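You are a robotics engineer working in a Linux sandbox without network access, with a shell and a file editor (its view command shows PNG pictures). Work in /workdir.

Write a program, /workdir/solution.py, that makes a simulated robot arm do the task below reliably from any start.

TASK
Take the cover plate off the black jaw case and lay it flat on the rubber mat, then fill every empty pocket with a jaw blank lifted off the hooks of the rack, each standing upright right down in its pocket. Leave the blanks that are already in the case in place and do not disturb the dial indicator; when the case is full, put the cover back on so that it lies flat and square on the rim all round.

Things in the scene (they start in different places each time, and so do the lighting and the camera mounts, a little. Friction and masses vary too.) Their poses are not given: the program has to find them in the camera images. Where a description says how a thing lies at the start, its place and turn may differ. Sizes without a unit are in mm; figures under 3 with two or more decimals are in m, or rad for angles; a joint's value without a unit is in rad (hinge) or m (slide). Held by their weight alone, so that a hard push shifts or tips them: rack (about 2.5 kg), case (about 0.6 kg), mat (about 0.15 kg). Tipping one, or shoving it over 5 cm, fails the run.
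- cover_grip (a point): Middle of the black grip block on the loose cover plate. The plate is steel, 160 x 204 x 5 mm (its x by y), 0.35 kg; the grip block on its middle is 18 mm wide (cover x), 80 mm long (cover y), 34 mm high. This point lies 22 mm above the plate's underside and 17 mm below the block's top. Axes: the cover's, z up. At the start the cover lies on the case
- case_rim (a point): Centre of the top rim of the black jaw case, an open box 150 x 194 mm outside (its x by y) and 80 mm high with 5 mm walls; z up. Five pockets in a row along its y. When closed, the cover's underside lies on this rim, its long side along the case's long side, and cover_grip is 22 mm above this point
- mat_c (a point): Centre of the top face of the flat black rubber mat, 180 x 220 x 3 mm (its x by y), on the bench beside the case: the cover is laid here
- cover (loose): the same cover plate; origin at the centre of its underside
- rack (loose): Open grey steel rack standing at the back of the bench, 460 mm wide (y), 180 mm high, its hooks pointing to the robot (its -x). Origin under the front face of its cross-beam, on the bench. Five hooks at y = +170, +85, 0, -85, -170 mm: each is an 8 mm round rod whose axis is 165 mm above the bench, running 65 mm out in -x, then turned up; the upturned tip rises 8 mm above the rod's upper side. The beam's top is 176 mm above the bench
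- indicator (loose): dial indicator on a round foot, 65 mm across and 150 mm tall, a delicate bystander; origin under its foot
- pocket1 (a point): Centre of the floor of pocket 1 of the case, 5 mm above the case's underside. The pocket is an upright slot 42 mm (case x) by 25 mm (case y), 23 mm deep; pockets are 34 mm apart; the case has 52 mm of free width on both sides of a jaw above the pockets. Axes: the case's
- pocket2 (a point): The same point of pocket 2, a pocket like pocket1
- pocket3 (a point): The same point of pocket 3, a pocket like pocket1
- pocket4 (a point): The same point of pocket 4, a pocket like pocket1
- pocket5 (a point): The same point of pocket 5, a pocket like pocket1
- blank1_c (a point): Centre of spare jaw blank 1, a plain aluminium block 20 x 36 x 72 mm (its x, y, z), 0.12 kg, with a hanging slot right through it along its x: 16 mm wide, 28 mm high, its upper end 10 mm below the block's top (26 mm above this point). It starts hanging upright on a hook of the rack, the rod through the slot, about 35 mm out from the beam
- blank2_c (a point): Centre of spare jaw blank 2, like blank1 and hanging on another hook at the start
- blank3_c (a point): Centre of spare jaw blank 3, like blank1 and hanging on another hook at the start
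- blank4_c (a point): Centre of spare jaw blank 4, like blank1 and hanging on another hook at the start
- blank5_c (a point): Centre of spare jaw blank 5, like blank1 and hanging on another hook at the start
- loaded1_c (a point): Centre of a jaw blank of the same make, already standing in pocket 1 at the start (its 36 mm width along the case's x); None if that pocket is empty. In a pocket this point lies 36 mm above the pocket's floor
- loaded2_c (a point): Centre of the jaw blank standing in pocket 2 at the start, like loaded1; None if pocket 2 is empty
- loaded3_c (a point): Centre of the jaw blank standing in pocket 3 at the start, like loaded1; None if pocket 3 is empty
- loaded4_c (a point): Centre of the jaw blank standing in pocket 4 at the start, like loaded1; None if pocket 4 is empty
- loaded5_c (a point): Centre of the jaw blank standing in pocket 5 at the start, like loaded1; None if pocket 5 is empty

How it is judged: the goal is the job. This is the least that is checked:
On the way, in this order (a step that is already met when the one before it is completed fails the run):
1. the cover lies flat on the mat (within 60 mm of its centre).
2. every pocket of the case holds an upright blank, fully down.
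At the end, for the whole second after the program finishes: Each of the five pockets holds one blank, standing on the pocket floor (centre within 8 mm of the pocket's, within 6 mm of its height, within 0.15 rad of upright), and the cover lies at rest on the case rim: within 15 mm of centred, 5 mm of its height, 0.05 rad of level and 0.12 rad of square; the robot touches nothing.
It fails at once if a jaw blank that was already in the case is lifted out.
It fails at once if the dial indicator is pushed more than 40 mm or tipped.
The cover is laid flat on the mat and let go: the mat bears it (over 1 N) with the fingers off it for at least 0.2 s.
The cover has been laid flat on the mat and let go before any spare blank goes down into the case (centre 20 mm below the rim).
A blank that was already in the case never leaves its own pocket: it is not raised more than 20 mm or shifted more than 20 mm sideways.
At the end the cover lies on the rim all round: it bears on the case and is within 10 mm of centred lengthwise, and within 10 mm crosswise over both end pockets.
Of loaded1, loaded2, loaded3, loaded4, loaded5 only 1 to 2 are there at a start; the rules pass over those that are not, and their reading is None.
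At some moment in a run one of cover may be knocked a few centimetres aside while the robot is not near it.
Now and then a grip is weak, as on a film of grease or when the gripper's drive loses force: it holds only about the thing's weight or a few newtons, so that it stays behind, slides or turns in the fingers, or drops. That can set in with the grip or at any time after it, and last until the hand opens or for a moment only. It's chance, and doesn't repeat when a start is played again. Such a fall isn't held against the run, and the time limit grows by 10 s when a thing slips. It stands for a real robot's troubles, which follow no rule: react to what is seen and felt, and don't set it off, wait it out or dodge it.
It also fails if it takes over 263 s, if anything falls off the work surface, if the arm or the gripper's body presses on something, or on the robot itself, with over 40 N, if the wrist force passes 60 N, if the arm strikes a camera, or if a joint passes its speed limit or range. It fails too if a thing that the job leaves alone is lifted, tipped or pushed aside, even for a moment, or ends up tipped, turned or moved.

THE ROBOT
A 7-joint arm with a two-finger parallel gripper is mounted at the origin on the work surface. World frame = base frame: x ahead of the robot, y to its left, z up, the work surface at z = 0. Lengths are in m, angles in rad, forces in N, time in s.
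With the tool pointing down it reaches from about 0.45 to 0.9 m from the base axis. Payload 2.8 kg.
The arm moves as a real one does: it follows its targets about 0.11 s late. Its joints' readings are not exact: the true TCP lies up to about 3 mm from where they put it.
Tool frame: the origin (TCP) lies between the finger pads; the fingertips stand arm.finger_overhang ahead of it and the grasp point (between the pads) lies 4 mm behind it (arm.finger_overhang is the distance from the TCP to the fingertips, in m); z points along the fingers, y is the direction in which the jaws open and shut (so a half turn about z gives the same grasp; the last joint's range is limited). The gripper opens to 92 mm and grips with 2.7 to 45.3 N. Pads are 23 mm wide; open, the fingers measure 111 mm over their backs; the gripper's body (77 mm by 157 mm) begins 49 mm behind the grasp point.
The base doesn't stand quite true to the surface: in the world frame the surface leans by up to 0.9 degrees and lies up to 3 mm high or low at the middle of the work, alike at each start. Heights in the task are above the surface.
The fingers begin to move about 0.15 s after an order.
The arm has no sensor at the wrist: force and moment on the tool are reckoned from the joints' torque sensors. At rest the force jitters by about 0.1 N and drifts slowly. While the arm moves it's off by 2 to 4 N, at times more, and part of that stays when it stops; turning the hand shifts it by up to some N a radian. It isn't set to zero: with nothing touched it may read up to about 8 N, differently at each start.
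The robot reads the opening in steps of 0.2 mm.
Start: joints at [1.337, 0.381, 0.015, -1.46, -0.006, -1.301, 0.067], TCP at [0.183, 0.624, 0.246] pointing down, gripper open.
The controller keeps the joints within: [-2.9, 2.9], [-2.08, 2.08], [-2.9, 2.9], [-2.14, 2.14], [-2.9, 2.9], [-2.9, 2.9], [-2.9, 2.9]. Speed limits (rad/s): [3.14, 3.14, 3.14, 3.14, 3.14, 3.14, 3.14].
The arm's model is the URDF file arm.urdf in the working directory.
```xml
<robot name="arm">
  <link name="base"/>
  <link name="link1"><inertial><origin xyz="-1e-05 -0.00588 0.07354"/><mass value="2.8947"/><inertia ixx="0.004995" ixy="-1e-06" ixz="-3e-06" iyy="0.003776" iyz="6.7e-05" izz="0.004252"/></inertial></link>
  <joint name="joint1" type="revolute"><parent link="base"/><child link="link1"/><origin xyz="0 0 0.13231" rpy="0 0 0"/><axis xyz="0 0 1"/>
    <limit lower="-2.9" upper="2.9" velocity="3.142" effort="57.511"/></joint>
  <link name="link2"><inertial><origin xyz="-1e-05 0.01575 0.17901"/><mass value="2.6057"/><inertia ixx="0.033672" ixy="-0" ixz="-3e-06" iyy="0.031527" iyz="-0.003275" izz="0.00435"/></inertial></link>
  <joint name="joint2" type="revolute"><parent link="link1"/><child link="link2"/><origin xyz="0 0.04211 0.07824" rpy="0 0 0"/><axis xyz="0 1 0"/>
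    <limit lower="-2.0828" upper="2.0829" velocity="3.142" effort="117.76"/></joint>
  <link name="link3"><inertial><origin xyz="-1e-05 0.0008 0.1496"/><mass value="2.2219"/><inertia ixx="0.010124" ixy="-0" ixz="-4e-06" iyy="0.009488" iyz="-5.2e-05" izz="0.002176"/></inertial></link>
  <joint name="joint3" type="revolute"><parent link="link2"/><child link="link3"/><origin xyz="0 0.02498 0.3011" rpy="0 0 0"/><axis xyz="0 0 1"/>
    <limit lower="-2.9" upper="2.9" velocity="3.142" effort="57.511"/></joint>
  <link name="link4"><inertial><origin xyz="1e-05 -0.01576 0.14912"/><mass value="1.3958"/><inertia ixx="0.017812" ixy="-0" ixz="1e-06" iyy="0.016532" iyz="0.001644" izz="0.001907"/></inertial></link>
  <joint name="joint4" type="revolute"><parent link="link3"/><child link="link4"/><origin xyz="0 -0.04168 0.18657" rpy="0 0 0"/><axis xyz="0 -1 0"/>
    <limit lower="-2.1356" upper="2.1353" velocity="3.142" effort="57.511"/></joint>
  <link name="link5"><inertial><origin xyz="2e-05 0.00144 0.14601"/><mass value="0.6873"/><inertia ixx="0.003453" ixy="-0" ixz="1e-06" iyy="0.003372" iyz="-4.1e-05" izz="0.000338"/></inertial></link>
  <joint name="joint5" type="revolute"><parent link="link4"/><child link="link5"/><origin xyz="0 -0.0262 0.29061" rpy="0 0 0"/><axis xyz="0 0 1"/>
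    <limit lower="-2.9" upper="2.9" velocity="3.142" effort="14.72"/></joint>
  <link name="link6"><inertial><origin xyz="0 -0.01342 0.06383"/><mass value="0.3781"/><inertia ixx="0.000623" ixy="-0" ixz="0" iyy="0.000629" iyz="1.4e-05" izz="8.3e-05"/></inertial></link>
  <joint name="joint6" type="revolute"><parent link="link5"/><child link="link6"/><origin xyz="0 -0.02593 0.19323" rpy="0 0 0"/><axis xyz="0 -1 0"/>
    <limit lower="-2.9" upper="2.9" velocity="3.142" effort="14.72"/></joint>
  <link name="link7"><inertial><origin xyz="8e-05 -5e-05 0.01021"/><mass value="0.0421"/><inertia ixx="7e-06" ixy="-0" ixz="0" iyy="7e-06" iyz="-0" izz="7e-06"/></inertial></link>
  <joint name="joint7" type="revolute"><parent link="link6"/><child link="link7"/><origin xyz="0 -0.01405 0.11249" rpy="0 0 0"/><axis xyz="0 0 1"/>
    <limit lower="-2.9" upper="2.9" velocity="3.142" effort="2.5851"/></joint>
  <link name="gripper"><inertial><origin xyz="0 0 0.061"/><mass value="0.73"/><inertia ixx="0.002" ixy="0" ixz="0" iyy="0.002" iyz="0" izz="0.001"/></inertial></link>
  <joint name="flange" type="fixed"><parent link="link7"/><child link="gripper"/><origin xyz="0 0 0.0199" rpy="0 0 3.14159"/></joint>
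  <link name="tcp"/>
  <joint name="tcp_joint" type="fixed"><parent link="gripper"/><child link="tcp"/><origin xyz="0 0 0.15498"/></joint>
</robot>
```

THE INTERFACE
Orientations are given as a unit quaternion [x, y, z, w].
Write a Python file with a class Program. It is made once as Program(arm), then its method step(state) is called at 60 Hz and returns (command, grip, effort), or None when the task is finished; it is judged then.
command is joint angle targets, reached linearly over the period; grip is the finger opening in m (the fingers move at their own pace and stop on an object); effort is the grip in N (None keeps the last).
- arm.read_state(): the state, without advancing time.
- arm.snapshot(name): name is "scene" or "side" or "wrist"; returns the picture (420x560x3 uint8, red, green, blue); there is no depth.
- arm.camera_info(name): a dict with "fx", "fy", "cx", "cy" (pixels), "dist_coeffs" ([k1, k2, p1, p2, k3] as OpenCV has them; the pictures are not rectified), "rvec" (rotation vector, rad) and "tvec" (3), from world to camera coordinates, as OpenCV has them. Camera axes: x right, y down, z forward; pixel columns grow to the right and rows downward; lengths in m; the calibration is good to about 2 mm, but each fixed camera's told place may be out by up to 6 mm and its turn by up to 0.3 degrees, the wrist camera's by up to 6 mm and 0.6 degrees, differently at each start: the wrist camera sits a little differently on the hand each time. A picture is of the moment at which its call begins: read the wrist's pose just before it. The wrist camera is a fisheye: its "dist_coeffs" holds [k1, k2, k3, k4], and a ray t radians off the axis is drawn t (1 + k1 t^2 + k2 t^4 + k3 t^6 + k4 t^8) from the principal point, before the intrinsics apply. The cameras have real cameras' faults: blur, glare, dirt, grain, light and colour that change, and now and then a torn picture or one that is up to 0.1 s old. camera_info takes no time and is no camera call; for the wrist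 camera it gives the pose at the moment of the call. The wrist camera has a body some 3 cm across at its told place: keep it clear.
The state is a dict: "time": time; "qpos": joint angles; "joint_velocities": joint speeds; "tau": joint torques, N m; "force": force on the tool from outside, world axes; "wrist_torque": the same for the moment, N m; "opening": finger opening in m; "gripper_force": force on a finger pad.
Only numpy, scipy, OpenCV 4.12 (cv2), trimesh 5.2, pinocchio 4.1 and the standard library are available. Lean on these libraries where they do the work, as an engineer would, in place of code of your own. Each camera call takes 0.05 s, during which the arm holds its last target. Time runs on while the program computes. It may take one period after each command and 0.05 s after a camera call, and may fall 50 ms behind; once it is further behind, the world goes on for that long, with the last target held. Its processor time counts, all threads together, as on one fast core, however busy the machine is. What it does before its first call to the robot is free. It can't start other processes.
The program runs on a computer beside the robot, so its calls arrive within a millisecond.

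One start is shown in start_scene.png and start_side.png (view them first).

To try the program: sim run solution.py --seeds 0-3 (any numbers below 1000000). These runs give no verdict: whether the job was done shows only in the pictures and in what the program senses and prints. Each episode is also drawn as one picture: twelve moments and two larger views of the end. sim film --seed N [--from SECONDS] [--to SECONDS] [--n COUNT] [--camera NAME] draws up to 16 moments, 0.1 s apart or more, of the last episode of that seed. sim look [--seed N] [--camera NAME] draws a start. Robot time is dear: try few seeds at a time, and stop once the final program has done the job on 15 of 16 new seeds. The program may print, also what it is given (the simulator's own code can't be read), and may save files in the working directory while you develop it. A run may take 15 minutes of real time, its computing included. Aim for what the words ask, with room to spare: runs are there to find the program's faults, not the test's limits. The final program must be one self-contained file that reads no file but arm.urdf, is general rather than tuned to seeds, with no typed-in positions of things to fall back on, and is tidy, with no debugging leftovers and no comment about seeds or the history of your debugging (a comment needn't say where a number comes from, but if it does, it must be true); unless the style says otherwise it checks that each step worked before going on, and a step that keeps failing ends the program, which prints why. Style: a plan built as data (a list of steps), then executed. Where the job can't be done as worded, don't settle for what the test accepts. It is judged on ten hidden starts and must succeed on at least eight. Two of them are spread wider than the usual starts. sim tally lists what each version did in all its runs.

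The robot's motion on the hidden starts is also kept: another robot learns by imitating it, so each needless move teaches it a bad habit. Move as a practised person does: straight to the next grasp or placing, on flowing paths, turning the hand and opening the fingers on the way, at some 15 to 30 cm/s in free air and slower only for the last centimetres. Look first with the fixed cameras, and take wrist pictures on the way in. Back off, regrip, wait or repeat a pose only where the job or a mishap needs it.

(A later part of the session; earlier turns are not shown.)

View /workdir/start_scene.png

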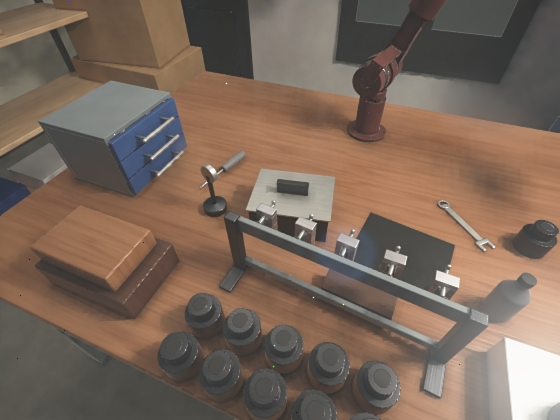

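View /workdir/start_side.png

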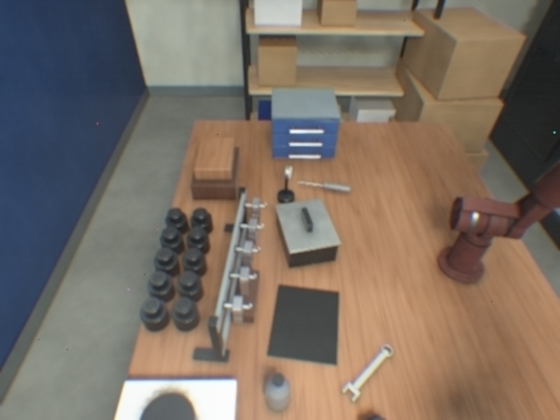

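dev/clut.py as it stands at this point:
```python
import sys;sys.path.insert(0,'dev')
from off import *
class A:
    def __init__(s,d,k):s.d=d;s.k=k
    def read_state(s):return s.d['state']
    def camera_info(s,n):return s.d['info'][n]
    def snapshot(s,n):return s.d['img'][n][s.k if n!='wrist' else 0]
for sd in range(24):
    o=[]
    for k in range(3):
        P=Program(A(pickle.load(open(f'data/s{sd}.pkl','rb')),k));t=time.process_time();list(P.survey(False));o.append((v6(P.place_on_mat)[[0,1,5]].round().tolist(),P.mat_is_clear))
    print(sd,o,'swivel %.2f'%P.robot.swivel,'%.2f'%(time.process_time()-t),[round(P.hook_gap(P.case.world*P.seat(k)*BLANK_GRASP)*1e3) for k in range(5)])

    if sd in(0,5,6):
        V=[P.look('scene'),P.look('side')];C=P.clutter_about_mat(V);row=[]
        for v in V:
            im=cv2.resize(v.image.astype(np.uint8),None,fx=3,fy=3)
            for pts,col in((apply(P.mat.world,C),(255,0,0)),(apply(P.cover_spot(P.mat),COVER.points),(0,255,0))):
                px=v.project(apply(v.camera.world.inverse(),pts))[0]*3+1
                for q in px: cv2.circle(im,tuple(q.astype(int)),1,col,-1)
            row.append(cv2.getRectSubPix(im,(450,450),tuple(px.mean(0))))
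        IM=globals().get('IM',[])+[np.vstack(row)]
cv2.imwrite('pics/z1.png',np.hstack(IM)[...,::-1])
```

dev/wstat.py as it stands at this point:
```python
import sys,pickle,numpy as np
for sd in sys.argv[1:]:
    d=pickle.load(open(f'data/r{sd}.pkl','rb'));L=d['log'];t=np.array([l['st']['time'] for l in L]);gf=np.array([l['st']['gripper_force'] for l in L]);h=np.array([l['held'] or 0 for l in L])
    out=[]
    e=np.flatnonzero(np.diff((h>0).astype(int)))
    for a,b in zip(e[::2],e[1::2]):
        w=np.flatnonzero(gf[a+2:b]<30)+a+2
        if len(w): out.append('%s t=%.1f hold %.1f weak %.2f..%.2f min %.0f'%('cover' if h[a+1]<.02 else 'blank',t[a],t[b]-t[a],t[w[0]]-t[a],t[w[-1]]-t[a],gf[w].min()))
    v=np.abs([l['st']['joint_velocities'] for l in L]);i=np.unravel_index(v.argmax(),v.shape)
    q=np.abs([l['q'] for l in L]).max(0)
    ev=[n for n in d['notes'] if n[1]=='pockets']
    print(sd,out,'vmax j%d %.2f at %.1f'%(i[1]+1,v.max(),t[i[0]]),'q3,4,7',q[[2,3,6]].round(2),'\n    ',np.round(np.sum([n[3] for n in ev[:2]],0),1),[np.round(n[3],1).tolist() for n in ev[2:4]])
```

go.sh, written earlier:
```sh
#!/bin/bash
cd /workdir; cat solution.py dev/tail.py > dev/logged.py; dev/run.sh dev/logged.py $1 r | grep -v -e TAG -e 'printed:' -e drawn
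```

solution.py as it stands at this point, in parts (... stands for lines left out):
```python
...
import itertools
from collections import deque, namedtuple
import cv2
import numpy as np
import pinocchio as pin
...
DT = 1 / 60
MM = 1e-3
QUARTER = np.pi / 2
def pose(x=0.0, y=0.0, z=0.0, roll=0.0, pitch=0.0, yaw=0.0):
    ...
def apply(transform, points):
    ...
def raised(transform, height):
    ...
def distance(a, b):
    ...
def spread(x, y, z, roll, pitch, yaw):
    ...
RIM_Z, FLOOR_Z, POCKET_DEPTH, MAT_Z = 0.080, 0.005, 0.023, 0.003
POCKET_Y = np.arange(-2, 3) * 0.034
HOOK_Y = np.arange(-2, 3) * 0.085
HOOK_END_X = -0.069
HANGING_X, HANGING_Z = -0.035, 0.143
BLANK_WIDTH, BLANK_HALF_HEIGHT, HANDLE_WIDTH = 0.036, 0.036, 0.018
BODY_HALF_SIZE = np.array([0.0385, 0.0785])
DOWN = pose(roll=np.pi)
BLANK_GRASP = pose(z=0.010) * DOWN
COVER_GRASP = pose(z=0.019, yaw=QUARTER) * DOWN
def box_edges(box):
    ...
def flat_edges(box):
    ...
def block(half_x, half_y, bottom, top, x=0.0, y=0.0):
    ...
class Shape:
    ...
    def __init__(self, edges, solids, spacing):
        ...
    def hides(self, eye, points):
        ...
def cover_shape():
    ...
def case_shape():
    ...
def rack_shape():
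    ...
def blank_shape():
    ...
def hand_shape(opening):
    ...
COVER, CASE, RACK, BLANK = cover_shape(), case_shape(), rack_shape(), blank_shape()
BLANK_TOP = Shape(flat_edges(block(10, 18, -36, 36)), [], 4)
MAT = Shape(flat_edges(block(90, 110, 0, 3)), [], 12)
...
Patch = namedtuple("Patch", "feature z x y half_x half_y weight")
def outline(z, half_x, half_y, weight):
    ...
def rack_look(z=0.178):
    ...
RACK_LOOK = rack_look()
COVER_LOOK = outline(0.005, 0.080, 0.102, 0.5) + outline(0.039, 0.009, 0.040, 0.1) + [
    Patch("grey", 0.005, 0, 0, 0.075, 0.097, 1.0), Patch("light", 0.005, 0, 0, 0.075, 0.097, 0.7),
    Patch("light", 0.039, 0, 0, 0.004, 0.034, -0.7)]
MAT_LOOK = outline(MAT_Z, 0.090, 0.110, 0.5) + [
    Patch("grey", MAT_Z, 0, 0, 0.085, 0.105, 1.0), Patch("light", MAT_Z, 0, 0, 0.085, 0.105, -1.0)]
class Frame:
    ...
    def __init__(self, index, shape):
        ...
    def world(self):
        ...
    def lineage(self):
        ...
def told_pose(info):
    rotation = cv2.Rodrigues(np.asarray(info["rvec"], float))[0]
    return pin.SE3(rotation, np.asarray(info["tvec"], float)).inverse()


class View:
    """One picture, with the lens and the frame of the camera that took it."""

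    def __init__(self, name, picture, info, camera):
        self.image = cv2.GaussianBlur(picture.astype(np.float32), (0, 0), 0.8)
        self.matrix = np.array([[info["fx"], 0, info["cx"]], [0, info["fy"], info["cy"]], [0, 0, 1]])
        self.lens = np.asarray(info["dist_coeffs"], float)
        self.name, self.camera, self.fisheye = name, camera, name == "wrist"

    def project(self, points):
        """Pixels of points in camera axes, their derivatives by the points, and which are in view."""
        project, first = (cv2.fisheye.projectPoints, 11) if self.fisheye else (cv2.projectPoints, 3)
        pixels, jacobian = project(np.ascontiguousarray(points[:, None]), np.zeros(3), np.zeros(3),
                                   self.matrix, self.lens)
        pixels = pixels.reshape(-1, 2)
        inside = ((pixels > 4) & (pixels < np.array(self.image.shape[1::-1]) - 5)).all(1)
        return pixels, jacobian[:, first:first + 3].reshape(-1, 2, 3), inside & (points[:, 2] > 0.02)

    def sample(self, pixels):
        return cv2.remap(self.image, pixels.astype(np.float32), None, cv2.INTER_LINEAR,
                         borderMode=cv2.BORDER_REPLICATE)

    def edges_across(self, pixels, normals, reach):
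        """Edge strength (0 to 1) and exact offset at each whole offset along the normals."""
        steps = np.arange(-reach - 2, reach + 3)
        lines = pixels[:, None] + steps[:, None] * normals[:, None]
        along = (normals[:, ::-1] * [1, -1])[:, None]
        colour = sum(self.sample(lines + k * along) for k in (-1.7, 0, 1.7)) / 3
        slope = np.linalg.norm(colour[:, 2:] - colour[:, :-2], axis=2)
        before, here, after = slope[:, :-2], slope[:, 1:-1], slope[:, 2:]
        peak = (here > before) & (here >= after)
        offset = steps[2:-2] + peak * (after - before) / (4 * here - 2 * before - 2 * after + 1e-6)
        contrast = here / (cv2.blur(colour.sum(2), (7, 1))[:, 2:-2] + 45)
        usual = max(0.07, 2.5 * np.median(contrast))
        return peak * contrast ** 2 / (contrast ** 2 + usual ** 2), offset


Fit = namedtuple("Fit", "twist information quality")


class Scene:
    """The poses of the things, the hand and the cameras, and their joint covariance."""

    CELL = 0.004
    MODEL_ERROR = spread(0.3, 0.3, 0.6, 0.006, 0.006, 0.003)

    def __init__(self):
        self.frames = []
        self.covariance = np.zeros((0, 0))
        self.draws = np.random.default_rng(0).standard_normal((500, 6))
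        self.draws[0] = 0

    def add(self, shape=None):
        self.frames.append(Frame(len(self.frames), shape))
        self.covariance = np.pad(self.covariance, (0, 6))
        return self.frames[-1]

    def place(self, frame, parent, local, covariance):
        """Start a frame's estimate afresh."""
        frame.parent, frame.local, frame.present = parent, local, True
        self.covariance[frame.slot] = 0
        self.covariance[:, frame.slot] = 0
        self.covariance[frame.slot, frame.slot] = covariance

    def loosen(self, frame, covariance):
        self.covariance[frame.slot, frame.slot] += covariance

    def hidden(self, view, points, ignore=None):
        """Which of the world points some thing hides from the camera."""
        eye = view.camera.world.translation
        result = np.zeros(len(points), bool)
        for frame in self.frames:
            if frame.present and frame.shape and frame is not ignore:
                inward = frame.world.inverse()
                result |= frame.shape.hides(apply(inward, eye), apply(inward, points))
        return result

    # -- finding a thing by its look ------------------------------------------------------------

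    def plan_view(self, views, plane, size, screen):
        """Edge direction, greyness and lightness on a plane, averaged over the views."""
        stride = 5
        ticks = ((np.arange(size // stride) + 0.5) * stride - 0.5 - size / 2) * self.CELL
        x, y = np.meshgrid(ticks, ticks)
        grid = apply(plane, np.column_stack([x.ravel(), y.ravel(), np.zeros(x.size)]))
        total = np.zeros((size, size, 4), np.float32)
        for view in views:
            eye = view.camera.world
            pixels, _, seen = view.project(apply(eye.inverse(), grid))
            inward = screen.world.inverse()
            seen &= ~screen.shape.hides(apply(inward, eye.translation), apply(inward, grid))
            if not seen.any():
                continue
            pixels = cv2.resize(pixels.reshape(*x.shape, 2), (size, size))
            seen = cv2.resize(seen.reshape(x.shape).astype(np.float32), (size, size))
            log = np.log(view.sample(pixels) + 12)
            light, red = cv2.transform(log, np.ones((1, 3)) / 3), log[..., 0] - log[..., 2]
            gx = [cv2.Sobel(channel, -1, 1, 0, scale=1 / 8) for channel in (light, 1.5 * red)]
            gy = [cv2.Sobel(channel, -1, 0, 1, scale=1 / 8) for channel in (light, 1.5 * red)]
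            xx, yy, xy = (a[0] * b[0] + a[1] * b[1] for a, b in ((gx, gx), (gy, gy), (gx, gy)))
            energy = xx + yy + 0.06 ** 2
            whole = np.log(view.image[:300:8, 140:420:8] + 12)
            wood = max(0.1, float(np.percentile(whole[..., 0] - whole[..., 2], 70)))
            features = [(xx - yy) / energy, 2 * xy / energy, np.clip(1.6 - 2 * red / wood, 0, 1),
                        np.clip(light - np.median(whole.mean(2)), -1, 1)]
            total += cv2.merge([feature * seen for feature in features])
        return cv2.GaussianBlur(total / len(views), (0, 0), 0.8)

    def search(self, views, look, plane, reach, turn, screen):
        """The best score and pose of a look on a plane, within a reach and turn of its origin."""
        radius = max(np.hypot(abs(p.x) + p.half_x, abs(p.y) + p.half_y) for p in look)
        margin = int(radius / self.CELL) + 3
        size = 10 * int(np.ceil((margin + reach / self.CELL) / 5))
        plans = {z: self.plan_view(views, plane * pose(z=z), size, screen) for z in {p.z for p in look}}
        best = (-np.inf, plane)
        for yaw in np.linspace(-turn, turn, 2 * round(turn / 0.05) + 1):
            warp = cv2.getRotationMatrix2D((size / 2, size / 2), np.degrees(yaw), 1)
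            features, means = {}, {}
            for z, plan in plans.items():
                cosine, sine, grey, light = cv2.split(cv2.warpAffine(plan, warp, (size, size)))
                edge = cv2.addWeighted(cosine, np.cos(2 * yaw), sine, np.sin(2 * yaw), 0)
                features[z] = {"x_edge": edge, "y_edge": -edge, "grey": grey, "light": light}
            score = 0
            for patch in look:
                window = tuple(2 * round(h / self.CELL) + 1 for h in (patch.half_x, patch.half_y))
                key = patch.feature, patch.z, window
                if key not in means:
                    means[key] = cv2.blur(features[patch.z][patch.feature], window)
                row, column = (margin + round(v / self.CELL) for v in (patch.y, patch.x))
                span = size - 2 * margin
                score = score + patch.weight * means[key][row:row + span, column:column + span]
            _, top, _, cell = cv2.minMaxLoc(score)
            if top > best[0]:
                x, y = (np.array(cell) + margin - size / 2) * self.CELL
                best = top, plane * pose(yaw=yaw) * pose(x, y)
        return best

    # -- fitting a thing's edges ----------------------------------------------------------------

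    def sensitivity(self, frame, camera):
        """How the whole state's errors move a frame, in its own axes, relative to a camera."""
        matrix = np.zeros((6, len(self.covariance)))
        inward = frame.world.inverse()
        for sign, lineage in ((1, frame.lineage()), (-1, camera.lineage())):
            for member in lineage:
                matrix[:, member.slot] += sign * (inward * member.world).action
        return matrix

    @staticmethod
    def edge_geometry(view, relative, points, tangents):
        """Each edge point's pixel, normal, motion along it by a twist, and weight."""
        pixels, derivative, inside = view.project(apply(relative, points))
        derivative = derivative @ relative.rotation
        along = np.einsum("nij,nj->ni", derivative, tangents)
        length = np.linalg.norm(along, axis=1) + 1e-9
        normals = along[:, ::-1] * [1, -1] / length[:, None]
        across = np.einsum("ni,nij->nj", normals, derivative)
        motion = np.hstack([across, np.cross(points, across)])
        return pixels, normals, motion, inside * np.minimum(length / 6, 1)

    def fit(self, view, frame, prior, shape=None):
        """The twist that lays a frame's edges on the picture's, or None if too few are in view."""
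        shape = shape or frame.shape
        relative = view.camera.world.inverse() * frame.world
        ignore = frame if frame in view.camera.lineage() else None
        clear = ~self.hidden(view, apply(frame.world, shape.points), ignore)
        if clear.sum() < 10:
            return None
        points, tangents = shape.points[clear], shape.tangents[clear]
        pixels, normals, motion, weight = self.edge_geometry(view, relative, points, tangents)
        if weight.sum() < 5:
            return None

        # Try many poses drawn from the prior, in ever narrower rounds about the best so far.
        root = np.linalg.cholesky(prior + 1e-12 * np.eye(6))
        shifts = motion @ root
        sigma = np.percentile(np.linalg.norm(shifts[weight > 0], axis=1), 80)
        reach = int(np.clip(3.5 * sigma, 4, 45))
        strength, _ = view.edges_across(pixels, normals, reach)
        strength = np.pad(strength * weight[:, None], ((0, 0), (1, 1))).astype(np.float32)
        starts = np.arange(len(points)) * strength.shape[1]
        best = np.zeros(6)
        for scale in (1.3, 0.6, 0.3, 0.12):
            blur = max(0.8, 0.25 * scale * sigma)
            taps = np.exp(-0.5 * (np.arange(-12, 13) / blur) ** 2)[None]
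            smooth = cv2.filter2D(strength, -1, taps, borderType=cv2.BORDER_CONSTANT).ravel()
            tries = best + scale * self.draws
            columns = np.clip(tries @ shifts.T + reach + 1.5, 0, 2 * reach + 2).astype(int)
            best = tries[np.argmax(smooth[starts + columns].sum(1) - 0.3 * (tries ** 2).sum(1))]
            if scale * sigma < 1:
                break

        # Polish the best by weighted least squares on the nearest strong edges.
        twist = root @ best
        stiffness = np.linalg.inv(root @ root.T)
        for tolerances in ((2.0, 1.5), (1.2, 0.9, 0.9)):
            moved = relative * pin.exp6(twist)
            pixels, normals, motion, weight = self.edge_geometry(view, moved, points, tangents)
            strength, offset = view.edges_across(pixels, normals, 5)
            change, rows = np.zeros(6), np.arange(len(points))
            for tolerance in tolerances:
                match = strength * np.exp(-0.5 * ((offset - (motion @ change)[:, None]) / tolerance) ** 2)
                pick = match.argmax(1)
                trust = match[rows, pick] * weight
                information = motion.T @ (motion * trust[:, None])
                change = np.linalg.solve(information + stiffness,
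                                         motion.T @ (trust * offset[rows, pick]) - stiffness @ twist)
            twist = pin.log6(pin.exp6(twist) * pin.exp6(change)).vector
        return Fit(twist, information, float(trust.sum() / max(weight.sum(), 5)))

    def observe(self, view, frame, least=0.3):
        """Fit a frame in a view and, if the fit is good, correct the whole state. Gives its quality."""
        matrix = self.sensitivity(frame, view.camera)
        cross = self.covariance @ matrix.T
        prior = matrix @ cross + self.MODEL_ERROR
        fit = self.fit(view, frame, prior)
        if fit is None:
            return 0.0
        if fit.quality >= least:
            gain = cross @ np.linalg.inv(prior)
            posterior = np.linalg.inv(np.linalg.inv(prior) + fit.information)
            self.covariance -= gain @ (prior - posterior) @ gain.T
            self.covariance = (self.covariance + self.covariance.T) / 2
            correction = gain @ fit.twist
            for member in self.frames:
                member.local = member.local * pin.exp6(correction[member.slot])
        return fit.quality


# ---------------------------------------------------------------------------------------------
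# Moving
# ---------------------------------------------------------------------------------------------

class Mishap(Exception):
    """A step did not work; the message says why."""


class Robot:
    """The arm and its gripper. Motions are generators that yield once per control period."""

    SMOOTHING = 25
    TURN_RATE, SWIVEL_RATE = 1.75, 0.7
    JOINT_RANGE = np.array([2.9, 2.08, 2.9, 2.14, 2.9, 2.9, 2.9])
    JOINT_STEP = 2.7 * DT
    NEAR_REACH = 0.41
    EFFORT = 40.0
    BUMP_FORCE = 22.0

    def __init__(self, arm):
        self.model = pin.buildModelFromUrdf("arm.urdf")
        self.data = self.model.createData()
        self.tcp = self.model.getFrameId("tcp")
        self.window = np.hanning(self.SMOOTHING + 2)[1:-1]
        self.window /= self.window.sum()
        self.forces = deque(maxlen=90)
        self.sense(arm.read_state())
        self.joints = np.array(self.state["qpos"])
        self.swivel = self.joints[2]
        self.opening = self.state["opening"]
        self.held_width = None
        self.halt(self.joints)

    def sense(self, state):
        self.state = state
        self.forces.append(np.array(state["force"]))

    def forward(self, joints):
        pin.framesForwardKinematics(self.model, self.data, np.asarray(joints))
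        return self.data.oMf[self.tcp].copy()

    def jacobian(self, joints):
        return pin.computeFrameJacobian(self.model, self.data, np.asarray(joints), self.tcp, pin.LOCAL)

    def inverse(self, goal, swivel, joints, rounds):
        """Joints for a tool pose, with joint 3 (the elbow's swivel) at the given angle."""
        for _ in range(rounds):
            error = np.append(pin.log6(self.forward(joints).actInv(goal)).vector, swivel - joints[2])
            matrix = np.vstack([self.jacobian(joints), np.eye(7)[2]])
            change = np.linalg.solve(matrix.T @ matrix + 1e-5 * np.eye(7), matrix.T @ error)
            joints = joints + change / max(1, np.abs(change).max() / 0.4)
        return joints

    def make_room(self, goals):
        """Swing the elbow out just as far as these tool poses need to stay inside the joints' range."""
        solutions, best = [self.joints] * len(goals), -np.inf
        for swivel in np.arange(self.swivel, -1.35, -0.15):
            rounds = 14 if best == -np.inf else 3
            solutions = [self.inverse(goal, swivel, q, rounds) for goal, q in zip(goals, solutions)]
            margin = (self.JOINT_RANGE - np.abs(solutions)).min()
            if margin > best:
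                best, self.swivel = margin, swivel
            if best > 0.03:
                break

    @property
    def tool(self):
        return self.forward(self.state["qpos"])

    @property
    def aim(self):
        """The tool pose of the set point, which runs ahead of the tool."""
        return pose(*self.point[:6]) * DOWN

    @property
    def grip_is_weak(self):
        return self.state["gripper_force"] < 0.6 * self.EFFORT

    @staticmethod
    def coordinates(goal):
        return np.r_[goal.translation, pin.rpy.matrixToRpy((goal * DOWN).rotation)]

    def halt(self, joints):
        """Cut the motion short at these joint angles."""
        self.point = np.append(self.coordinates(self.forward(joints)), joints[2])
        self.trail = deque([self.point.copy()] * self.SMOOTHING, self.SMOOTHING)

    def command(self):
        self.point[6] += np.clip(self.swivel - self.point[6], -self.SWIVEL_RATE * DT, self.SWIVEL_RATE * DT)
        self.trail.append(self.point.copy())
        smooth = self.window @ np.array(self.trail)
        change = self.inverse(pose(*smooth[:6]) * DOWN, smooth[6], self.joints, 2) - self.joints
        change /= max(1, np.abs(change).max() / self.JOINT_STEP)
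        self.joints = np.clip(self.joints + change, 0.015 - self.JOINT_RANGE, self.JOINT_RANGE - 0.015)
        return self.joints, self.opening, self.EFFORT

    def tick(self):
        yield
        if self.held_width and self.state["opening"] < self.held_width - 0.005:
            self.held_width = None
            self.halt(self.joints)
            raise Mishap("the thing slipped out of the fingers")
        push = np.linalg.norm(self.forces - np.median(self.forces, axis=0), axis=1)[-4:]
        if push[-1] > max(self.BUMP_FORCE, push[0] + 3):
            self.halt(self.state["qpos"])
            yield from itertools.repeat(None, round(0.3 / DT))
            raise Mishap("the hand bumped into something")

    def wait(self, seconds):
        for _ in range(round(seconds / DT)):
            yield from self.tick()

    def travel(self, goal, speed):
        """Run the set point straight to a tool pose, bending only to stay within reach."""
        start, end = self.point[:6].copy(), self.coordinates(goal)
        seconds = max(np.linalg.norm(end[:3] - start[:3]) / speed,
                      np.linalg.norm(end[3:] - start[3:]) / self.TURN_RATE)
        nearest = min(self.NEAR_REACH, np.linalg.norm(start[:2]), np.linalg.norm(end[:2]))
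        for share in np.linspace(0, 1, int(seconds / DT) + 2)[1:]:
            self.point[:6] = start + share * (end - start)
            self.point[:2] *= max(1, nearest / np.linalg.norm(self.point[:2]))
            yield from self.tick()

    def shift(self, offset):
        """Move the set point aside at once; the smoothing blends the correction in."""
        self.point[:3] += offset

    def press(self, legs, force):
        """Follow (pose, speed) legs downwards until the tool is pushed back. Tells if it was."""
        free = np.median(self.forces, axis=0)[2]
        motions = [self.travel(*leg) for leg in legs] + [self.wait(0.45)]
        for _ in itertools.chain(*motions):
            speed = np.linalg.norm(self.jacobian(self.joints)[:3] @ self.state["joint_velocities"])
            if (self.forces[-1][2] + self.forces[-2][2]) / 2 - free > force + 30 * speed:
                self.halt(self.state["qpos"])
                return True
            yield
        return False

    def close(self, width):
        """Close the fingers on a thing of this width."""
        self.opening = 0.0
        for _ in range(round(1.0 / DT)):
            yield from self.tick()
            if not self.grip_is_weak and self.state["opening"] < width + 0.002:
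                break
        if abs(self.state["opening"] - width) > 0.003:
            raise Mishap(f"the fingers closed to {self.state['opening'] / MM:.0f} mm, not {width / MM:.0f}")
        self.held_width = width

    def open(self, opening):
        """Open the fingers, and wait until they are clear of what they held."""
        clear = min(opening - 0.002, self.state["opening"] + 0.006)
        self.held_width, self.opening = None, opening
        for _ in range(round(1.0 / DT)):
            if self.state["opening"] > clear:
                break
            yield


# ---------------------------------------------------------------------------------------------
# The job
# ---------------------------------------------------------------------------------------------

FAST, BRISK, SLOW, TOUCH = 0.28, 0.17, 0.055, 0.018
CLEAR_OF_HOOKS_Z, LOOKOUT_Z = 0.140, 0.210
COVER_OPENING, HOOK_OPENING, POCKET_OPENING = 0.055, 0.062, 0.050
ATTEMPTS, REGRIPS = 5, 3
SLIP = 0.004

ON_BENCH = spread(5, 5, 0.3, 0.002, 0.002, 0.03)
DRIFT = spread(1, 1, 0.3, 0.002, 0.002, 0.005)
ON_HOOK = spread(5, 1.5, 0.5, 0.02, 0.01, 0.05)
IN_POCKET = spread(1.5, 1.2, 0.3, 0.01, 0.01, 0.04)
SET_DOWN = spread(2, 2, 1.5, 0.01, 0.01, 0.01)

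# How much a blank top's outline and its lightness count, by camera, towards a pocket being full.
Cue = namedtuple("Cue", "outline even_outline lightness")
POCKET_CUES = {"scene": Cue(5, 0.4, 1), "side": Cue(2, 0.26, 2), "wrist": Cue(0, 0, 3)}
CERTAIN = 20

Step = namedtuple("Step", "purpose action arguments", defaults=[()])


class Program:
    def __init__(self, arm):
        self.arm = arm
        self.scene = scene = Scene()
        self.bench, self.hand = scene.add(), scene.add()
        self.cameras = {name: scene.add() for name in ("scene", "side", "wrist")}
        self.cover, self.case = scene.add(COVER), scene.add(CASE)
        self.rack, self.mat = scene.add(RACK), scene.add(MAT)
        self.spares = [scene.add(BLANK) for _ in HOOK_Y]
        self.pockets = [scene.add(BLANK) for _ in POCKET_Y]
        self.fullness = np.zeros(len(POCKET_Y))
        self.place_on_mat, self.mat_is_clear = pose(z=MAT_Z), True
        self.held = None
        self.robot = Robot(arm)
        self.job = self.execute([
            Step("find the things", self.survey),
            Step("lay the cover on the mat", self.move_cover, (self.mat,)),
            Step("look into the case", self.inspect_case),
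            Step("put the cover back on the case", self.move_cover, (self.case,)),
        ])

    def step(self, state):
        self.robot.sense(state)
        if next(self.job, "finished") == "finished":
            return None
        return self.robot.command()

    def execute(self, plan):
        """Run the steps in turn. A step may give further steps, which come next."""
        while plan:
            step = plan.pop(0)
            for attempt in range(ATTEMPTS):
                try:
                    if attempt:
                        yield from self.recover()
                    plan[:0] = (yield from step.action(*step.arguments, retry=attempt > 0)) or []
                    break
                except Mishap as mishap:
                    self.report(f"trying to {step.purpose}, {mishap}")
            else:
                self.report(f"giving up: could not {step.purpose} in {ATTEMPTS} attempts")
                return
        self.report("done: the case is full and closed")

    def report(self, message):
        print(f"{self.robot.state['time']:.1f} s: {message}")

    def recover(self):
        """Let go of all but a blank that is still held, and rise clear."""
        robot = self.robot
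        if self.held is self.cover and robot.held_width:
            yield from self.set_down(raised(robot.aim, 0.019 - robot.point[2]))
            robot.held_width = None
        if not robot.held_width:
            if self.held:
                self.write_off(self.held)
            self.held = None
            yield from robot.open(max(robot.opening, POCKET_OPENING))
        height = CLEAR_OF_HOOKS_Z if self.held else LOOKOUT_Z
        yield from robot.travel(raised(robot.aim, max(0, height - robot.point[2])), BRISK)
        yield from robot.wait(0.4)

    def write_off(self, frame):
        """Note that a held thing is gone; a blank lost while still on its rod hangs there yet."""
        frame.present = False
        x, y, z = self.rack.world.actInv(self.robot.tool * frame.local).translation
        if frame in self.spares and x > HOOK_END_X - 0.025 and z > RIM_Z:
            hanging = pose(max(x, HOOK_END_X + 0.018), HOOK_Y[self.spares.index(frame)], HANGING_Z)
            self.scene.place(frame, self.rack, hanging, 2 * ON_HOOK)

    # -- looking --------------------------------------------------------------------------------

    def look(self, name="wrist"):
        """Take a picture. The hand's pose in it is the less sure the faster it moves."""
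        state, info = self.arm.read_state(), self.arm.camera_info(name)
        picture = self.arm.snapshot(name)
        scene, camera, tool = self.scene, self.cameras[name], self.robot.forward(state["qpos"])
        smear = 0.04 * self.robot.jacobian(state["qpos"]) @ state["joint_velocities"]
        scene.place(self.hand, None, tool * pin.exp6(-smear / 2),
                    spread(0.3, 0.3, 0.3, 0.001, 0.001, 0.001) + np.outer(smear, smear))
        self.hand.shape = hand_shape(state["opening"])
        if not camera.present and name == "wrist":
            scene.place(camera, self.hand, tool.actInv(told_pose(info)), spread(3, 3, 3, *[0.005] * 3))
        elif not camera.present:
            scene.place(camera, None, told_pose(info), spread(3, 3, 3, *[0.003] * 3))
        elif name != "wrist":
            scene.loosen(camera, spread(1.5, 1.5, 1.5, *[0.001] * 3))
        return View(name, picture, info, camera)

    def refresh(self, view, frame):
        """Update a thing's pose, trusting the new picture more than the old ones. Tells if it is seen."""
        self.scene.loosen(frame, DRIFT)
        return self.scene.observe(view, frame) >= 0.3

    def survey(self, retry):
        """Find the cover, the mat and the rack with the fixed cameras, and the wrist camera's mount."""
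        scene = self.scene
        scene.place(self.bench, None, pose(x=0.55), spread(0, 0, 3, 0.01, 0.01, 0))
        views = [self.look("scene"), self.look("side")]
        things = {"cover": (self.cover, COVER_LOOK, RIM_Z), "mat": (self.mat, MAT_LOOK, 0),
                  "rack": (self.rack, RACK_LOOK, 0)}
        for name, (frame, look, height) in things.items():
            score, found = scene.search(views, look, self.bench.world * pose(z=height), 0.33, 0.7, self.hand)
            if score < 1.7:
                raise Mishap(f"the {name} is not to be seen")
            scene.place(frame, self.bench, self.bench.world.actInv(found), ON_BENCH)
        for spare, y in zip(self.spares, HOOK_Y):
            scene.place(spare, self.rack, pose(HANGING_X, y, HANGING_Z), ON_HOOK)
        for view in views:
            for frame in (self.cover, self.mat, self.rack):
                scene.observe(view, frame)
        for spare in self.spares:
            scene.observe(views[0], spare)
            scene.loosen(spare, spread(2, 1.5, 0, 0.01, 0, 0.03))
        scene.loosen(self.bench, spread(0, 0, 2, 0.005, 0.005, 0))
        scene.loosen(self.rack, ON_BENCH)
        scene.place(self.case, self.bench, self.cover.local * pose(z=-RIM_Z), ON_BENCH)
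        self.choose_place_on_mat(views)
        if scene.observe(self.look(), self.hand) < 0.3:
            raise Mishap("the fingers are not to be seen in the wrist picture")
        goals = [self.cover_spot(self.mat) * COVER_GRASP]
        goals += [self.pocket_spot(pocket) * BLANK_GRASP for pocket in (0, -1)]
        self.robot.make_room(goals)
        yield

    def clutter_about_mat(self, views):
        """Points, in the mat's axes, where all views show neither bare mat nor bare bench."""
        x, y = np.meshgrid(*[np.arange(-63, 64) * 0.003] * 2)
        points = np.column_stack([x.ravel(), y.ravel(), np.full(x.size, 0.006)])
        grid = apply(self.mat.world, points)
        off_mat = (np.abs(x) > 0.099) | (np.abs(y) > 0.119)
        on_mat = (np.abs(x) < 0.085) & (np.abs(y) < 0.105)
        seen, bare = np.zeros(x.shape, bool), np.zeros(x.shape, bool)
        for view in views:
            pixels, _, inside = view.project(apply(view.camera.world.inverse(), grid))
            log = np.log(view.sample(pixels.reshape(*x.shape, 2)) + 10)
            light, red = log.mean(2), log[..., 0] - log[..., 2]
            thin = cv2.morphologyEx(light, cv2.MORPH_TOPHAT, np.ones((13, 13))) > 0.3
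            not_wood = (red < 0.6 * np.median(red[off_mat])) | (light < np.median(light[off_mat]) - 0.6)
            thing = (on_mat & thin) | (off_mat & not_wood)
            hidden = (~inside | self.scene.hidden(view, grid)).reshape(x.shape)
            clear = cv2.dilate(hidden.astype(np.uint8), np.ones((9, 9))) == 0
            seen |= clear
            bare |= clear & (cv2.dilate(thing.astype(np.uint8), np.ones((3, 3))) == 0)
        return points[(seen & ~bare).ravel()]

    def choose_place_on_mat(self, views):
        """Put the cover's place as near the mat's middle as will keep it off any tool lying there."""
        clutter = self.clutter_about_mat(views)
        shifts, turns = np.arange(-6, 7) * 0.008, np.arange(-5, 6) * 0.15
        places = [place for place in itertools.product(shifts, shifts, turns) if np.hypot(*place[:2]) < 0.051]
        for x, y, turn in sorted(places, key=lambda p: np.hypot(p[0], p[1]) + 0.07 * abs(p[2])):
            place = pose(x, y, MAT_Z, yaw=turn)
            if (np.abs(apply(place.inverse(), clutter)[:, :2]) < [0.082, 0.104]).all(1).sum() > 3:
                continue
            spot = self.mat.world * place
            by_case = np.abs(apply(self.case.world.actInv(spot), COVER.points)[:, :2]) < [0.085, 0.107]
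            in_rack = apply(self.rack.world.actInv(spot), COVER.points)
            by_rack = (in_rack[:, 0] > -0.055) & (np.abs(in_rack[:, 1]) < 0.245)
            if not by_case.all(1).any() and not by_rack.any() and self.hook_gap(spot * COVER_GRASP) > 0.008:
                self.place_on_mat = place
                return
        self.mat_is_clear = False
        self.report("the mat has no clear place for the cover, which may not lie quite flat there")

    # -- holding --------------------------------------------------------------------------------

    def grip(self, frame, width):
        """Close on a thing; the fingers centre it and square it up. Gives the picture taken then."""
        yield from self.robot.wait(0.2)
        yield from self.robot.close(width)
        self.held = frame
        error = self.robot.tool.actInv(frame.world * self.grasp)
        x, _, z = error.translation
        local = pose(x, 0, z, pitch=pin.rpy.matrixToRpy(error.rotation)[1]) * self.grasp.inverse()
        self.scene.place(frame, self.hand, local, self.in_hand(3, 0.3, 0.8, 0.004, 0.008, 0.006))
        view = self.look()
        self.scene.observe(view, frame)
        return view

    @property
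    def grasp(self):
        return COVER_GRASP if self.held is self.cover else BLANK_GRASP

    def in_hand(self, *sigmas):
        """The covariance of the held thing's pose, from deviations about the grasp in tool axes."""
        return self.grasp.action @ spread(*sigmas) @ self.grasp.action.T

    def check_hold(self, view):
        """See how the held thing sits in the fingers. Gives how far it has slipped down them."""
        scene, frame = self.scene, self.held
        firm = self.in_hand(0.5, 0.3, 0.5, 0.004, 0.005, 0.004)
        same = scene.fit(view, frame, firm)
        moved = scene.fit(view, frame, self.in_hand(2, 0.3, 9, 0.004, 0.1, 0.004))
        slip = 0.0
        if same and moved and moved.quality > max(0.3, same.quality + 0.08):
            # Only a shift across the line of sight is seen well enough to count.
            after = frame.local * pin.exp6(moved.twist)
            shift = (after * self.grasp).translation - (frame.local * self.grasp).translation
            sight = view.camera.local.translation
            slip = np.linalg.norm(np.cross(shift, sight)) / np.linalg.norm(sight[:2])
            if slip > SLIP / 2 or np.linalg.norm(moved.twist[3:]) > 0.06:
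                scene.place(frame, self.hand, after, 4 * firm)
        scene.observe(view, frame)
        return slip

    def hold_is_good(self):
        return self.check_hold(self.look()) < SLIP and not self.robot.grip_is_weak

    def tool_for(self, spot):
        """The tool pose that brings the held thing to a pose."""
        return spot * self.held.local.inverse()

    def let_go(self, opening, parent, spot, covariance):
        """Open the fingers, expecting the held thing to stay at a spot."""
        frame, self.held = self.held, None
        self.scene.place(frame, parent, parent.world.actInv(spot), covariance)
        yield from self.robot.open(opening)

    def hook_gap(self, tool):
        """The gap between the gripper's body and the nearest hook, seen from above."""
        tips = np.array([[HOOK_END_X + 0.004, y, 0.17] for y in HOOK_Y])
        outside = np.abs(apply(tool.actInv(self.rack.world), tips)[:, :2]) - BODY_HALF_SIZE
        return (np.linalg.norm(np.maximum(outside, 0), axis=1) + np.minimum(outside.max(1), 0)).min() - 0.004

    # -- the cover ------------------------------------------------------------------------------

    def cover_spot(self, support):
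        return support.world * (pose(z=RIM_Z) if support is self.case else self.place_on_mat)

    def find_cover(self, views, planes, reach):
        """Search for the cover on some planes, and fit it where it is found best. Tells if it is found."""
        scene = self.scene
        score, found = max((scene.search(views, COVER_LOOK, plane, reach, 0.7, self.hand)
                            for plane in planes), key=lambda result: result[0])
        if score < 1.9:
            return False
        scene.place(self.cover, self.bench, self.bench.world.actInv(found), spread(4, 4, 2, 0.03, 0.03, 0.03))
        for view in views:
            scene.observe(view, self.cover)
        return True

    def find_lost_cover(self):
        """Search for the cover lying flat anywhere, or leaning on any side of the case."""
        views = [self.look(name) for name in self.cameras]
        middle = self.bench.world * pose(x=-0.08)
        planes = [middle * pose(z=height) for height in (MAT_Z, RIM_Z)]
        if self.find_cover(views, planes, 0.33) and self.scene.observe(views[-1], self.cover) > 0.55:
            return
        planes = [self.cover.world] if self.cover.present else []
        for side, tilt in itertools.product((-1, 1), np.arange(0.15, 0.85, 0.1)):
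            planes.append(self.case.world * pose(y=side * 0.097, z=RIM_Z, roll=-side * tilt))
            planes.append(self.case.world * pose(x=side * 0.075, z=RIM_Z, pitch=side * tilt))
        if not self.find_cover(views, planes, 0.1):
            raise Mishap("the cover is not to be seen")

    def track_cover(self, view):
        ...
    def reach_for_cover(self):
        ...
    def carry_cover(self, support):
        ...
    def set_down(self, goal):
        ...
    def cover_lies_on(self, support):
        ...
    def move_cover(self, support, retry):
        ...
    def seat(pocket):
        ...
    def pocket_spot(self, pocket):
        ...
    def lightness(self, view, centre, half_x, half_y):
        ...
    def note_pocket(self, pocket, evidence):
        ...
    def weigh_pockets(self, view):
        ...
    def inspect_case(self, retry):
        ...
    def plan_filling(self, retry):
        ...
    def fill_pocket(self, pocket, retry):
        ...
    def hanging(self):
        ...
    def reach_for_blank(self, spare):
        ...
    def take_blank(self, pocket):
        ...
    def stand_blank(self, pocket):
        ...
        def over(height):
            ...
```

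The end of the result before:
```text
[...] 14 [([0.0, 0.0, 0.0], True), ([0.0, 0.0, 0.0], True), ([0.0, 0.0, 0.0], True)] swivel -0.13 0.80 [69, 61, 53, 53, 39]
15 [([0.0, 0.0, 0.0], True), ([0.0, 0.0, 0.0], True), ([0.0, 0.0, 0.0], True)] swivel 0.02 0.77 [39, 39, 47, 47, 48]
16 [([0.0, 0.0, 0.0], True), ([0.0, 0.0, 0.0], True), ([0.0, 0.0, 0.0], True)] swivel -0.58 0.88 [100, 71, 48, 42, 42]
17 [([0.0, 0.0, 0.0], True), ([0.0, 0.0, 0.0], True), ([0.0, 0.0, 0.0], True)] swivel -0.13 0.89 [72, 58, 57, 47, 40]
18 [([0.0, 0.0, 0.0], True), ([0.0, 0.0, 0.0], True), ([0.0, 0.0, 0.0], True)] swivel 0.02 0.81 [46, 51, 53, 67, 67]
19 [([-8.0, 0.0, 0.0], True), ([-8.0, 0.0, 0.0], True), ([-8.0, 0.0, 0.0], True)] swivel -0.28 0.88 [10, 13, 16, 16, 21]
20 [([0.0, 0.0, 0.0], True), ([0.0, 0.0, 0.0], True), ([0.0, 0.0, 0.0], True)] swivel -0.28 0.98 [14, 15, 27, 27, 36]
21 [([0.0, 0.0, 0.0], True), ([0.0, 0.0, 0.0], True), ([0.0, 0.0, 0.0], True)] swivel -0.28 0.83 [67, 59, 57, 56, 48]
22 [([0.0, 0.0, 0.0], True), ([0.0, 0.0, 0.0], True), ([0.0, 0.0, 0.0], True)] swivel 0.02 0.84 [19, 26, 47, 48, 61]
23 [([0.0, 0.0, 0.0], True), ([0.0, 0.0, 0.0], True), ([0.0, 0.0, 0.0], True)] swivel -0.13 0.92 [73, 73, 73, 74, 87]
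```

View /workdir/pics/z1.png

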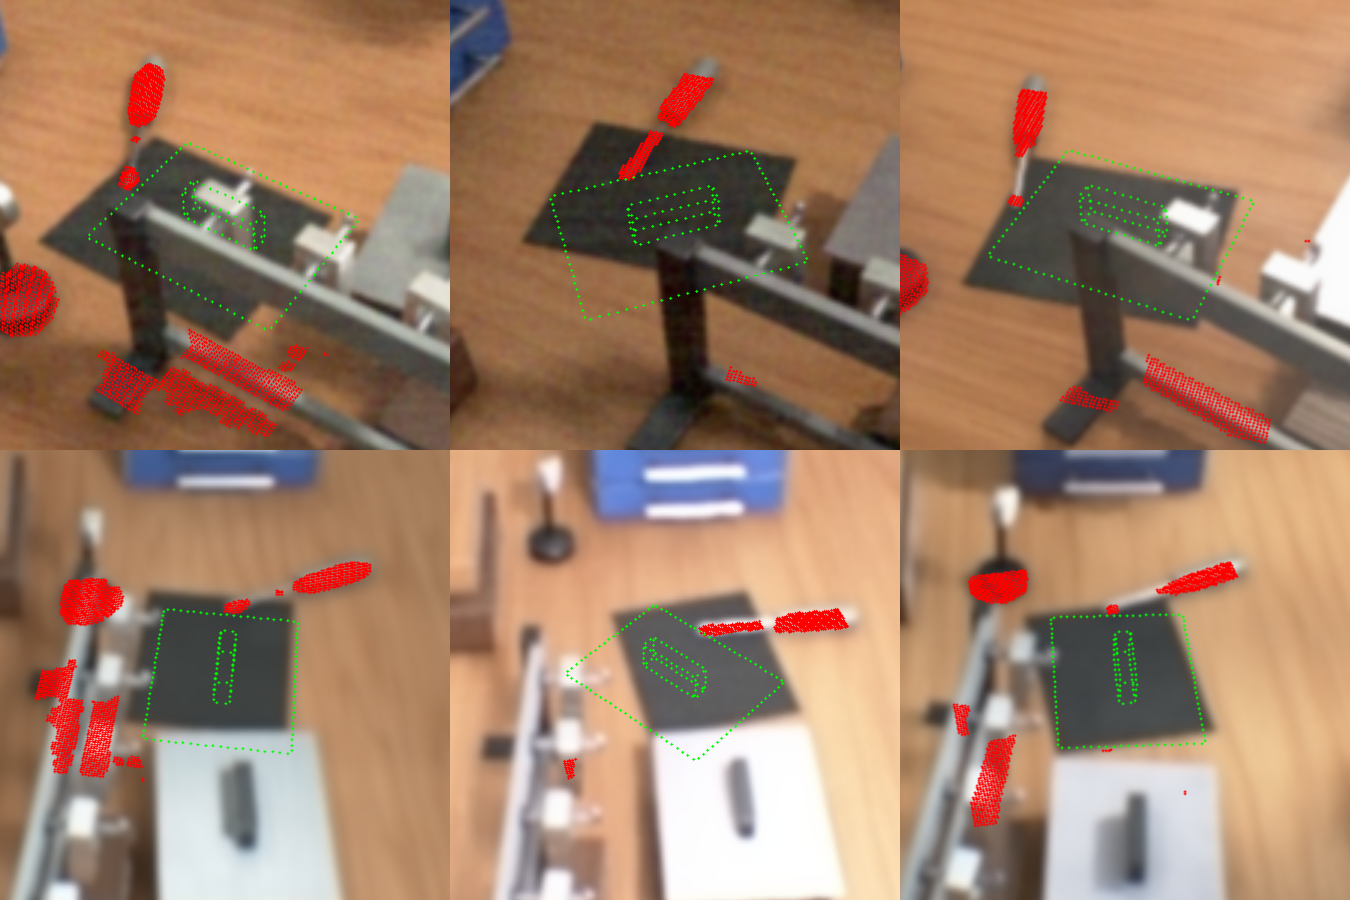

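```bash
cd /workdir; python3 - <<'E'
s=open('solution.py').read()
def rep(a,b):
    global s
    assert s.count(a)>=1,a
    s=s.replace(a,b)
i=s.index("    def make_room");j=s.index("    @property\n    def tool")
s=s[:i]+'''    def room(self, goals):
        """The joints' margin at some tool poses, and the least swivel of the elbow that gives enough."""
        solutions, best = [self.joints] * len(goals), (-np.inf, self.swivel)
        for swivel in np.arange(self.swivel, -1.35, -0.15):
            rounds = 14 if swivel == self.swivel else 3
            solutions = [self.inverse(goal, swivel, q, rounds) for goal, q in zip(goals, solutions)]
            best = max(best, ((self.JOINT_RANGE - np.abs(solutions)).min(), swivel))
            if best[0] > self.JOINT_MARGIN:
                break
        return best

    def reaches(self, goal):
        return self.room([goal])[0] > self.JOINT_MARGIN

    def make_room(self, goals):
        self.swivel = self.room(goals)[1]

'''+s[j:]
rep("    JOINT_STEP = 2.7 * DT","    JOINT_MARGIN, JOINT_STEP = 0.03, 2.7 * DT")
rep("np.arange(-5, 6) * 0.15","np.arange(-10, 5) * 0.15")
rep("< [0.082, 0.104]).all(1).sum() > 3","< [0.085, 0.107]).all(1).sum() > 2")
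rep('''            if not by_case.all(1).any() and not by_rack.any() and self.hook_gap(spot * COVER_GRASP) > 0.008:
''','''            if by_case.all(1).any() or by_rack.any() or self.hook_gap(spot * COVER_GRASP) < 0.008:
                continue
            if self.robot.reaches(spot * COVER_GRASP):
''')
i=s.index("    def hook_gap");j=s.index("    # -- the cover")
s=s[:i]+'''    def hook_gap(self, tool):
        """The gap from the gripper's body or its camera to the nearest hook, seen from above."""
        tips = np.array([[HOOK_END_X + 0.004, y, 0.17] for y in HOOK_Y])
        tips = apply(tool.actInv(self.rack.world), tips)[:, :2]
        outside = np.abs(tips) - BODY_HALF_SIZE
        to_body = np.linalg.norm(np.maximum(outside, 0), axis=1) + np.minimum(outside.max(1), 0)
        to_camera = np.linalg.norm(tips - self.cameras["wrist"].local.translation[:2], axis=1) - 0.025
        return min(to_body.min(), to_camera.min()) - 0.004

'''+s[j:]
rep('''        self.choose_place_on_mat(views)
        if scene.observe(self.look(), self.hand) < 0.3:
            raise Mishap("the fingers are not to be seen in the wrist picture")
''','''        if scene.observe(self.look(), self.hand) < 0.3:
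            raise Mishap("the fingers are not to be seen in the wrist picture")
        self.choose_place_on_mat(views)
''')
rep("def find_cover(self, views, planes, reach):","def find_cover(self, views, planes, reach, turn=0.7):")
rep("COVER_LOOK, plane, reach, 0.7, self.hand)","COVER_LOOK, plane, reach, turn, self.hand)")
rep('''middle = self.bench.world * pose(x=-0.08)''','''middle = self.bench.world * pose(x=-0.08, yaw=-0.6)''')
rep("if self.find_cover(views, planes, 0.33) and self.scene.observe(views[-1], self.cover) > 0.55:","if self.find_cover(views, planes, 0.33, QUARTER) and self.scene.observe(views[-1], self.cover) > 0.55:")
open('solution.py','w').write(s)
E
python3 dev/clut.py | cut -c1-120 | grep -v '(\[0.0, 0.0, 0.0\], True), (\[0.0, 0.0, 0.0\], True), (\[0.0, 0.0, 0.0\], True)'; dev/go.sh 5; dev/go.sh 9-15; python3 dev/wstat.py 5 9 10 11 12 13 14 15
```

```text
0 [([-16.0, 32.0, 0.0], True), ([-16.0, 32.0, 0.0], True), ([-16.0, 32.0, 0.0], True)] swivel 0.02 0.90 [8, 19, 19, 21, 
0.0 s: the mat has no clear place for the cover, which may not lie quite flat there
0.0 s: the mat has no clear place for the cover, which may not lie quite flat there
0.0 s: the mat has no clear place for the cover, which may not lie quite flat there
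5 [([0.0, 0.0, 0.0], False), ([0.0, 0.0, 0.0], False), ([0.0, 0.0, 0.0], False)] swivel 0.02 0.91 [43, 50, 50, 53, 57]
6 [([-16.0, 16.0, -9.0], True), ([-16.0, 16.0, -9.0], True), ([-16.0, 16.0, -9.0], True)] swivel 0.02 0.87 [14, 14, 23, 
19 [([-8.0, 0.0, 0.0], True), ([-8.0, 0.0, 0.0], True), ([-8.0, 0.0, 0.0], True)] swivel -0.28 0.81 [10, 13, 16, 16, 21]
seed 5: ran (35.51 s, 0.16 s of it while the program computed)
  peaks (forces smoothed over 0.04 s; joint_speed as a share of its limit): {'wrist_N': 6.78, 'joint_speed': 0.71}
    0.0 s: the mat has no clear place for the cover, which may not lie quite flat there
    34.2 s: done: the case is full and closed
1 run
seed 9: ran (43.76 s, 0.28 s of it while the program computed)
  peaks (forces smoothed over 0.04 s; joint_speed as a share of its limit): {'wrist_N': 10.64, 'joint_speed': 0.57}
    3.9 s: the grip on the cover is weak, gripping again
    42.4 s: done: the case is full and closed
seed 10: ran (51.07 s, 0.23 s of it while the program computed)
  peaks (forces smoothed over 0.04 s; joint_speed as a share of its limit): {'wrist_N': 9.29, 'joint_speed': 0.69}
    10.9 s: the grip on the blank is weak, gripping again
    13.0 s: the grip on the blank is weak, gripping again
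    15.2 s: the grip on the blank is weak, gripping again
    16.2 s: trying to fill pocket 1, the blank does not come along
    49.7 s: done: the case is full and closed
seed 11: ran (41.46 s, 0.29 s of it while the program computed)
  peaks (forces smoothed over 0.04 s; joint_speed as a share of its limit): {'wrist_N': 8.63, 'joint_speed': 0.57}
    40.1 s: done: the case is full and closed
seed 12: ran (42.27 s, 0.33 s of it while the program computed)
  peaks (forces smoothed over 0.04 s; joint_speed as a share of its limit): {'wrist_N': 12.49, 'joint_speed': 0.7}
    40.9 s: done: the case is full and closed
seed 13: ran (40.77 s, 0.28 s of it while the program computed)
  peaks (forces smoothed over 0.04 s; joint_speed as a share of its limit): {'wrist_N': 13.28, 'joint_speed': 0.58}
    39.4 s: done: the case is full and closed
seed 14: ran (24.83 s, 0.2 s of it while the program computed)
  peaks (forces smoothed over 0.04 s; joint_speed as a share of its limit): {'wrist_N': 8.51, 'joint_speed': 0.7}
    9.2 s: trying to fill pocket 1, no blank hangs on the hook
    11.8 s: trying to fill pocket 1, no blank hangs on the hook
    14.6 s: trying to fill pocket 1, no blank hangs on the hook
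    17.7 s: trying to fill pocket 1, no blank hangs on the hook
    21.9 s: the grip on the blank is weak, gripping again
    23.5 s: trying to fill pocket 1, the fingers closed to 7 mm, not 36
    23.5 s: giving up: could not fill pocket 1 in 5 attempts
seed 15: ran (34.58 s, 0.16 s of it while the program computed)
  peaks (forces smoothed over 0.04 s; joint_speed as a share of its limit): {'wrist_N': 8.64, 'joint_speed': 0.71}
    33.3 s: done: the case is full and closed
7 run
5 ['cover t=3.8 hold 2.4 weak 0.52..0.58 min 24'] vmax j7 2.24 at 7.8 q3,4,7 [0.02 2.1  2.32] 
     [ 2.7 -1.   1.7 -1.7 -2.1] [[0.0, 0.0, 1.0, -1.2, -1.2], [0.0, 0.0, 0.0, 0.0, -1.2]]
9 ['cover t=3.4 hold 1.4 weak 0.18..1.37 min 9', 'blank t=11.7 hold 3.5 weak 1.70..1.83 min 10'] vmax j7 1.77 at 13.5 q3,4,7 [0.02 2.09 1.59] 
     [-2.3 -2.2 -1.8 -1.   3.3] [[0.0, -0.8, -1.2, -1.2, 1.2], [0.0, 0.0, -0.9, -1.2, 1.2]]
10 ['blank t=10.3 hold 1.3 weak 0.23..1.33 min 19', 'blank t=12.4 hold 1.4 weak 0.23..1.33 min 19', 'blank t=14.6 hold 1.3 weak 0.22..1.33 min 18'] vmax j7 2.17 at 30.1 q3,4,7 [0.73 2.11 2.51] 
     [-2.7 -1.9 -1.8 -1.7  2.7] [[0.0, 0.0, -1.4, -1.7, 1.9], [0.0, 0.0, 0.0, 0.0, 0.0]]
11 ['blank t=22.0 hold 3.7 weak 0.23..0.40 min 9'] vmax j7 1.78 at 7.6 q3,4,7 [0.73 2.1  1.84] 
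     [-2.6  4.  -2.1 -1.5 -1.2] [[0.0, 1.2, -1.2, -1.2, -0.4], [0.0, 0.0, 0.0, -0.7, -1.2]]
12 ['blank t=16.8 hold 3.5 weak 2.90..2.98 min 8'] vmax j7 2.19 at 15.3 q3,4,7 [0.13 2.12 2.13] 
     [-2.7 -2.   3.  -0.1 -2.1] [[0.0, -1.2, 0.8, -1.2, -1.2], [0.0, 0.0, -0.0, -1.2, -1.2]]
13 [] vmax j7 1.83 at 7.4 q3,4,7 [0.43 2.09 1.82] 
     [ 2.2 -1.7 -1.9 -1.6 -1.9] [[0.0, 0.0, -1.2, -1.2, -1.2], [0.0, 0.0, 0.0, -1.0, -1.2]]
14 ['blank t=21.3 hold 1.4 weak 0.23..0.45 min 6'] vmax j7 2.19 at 7.6 q3,4,7 [0.13 2.04 1.77] 
     [-2.7  2.4 -1.8  2.8 -1.8] [[-1.4, 0.2, 0.0, 1.3, -1.2], [0.0, 0.0, 0.0, 0.0, 0.0]]
15 [] vmax j7 2.23 at 7.8 q3,4,7 [0.02 2.05 1.99] 
     [ 3.6 -2.3 -2.4  3.8 -2.1] [[0.0, 0.0, -1.2, 0.8, -1.2], [0.0, 0.0, 0.0, 0.2, -1.2]]
```

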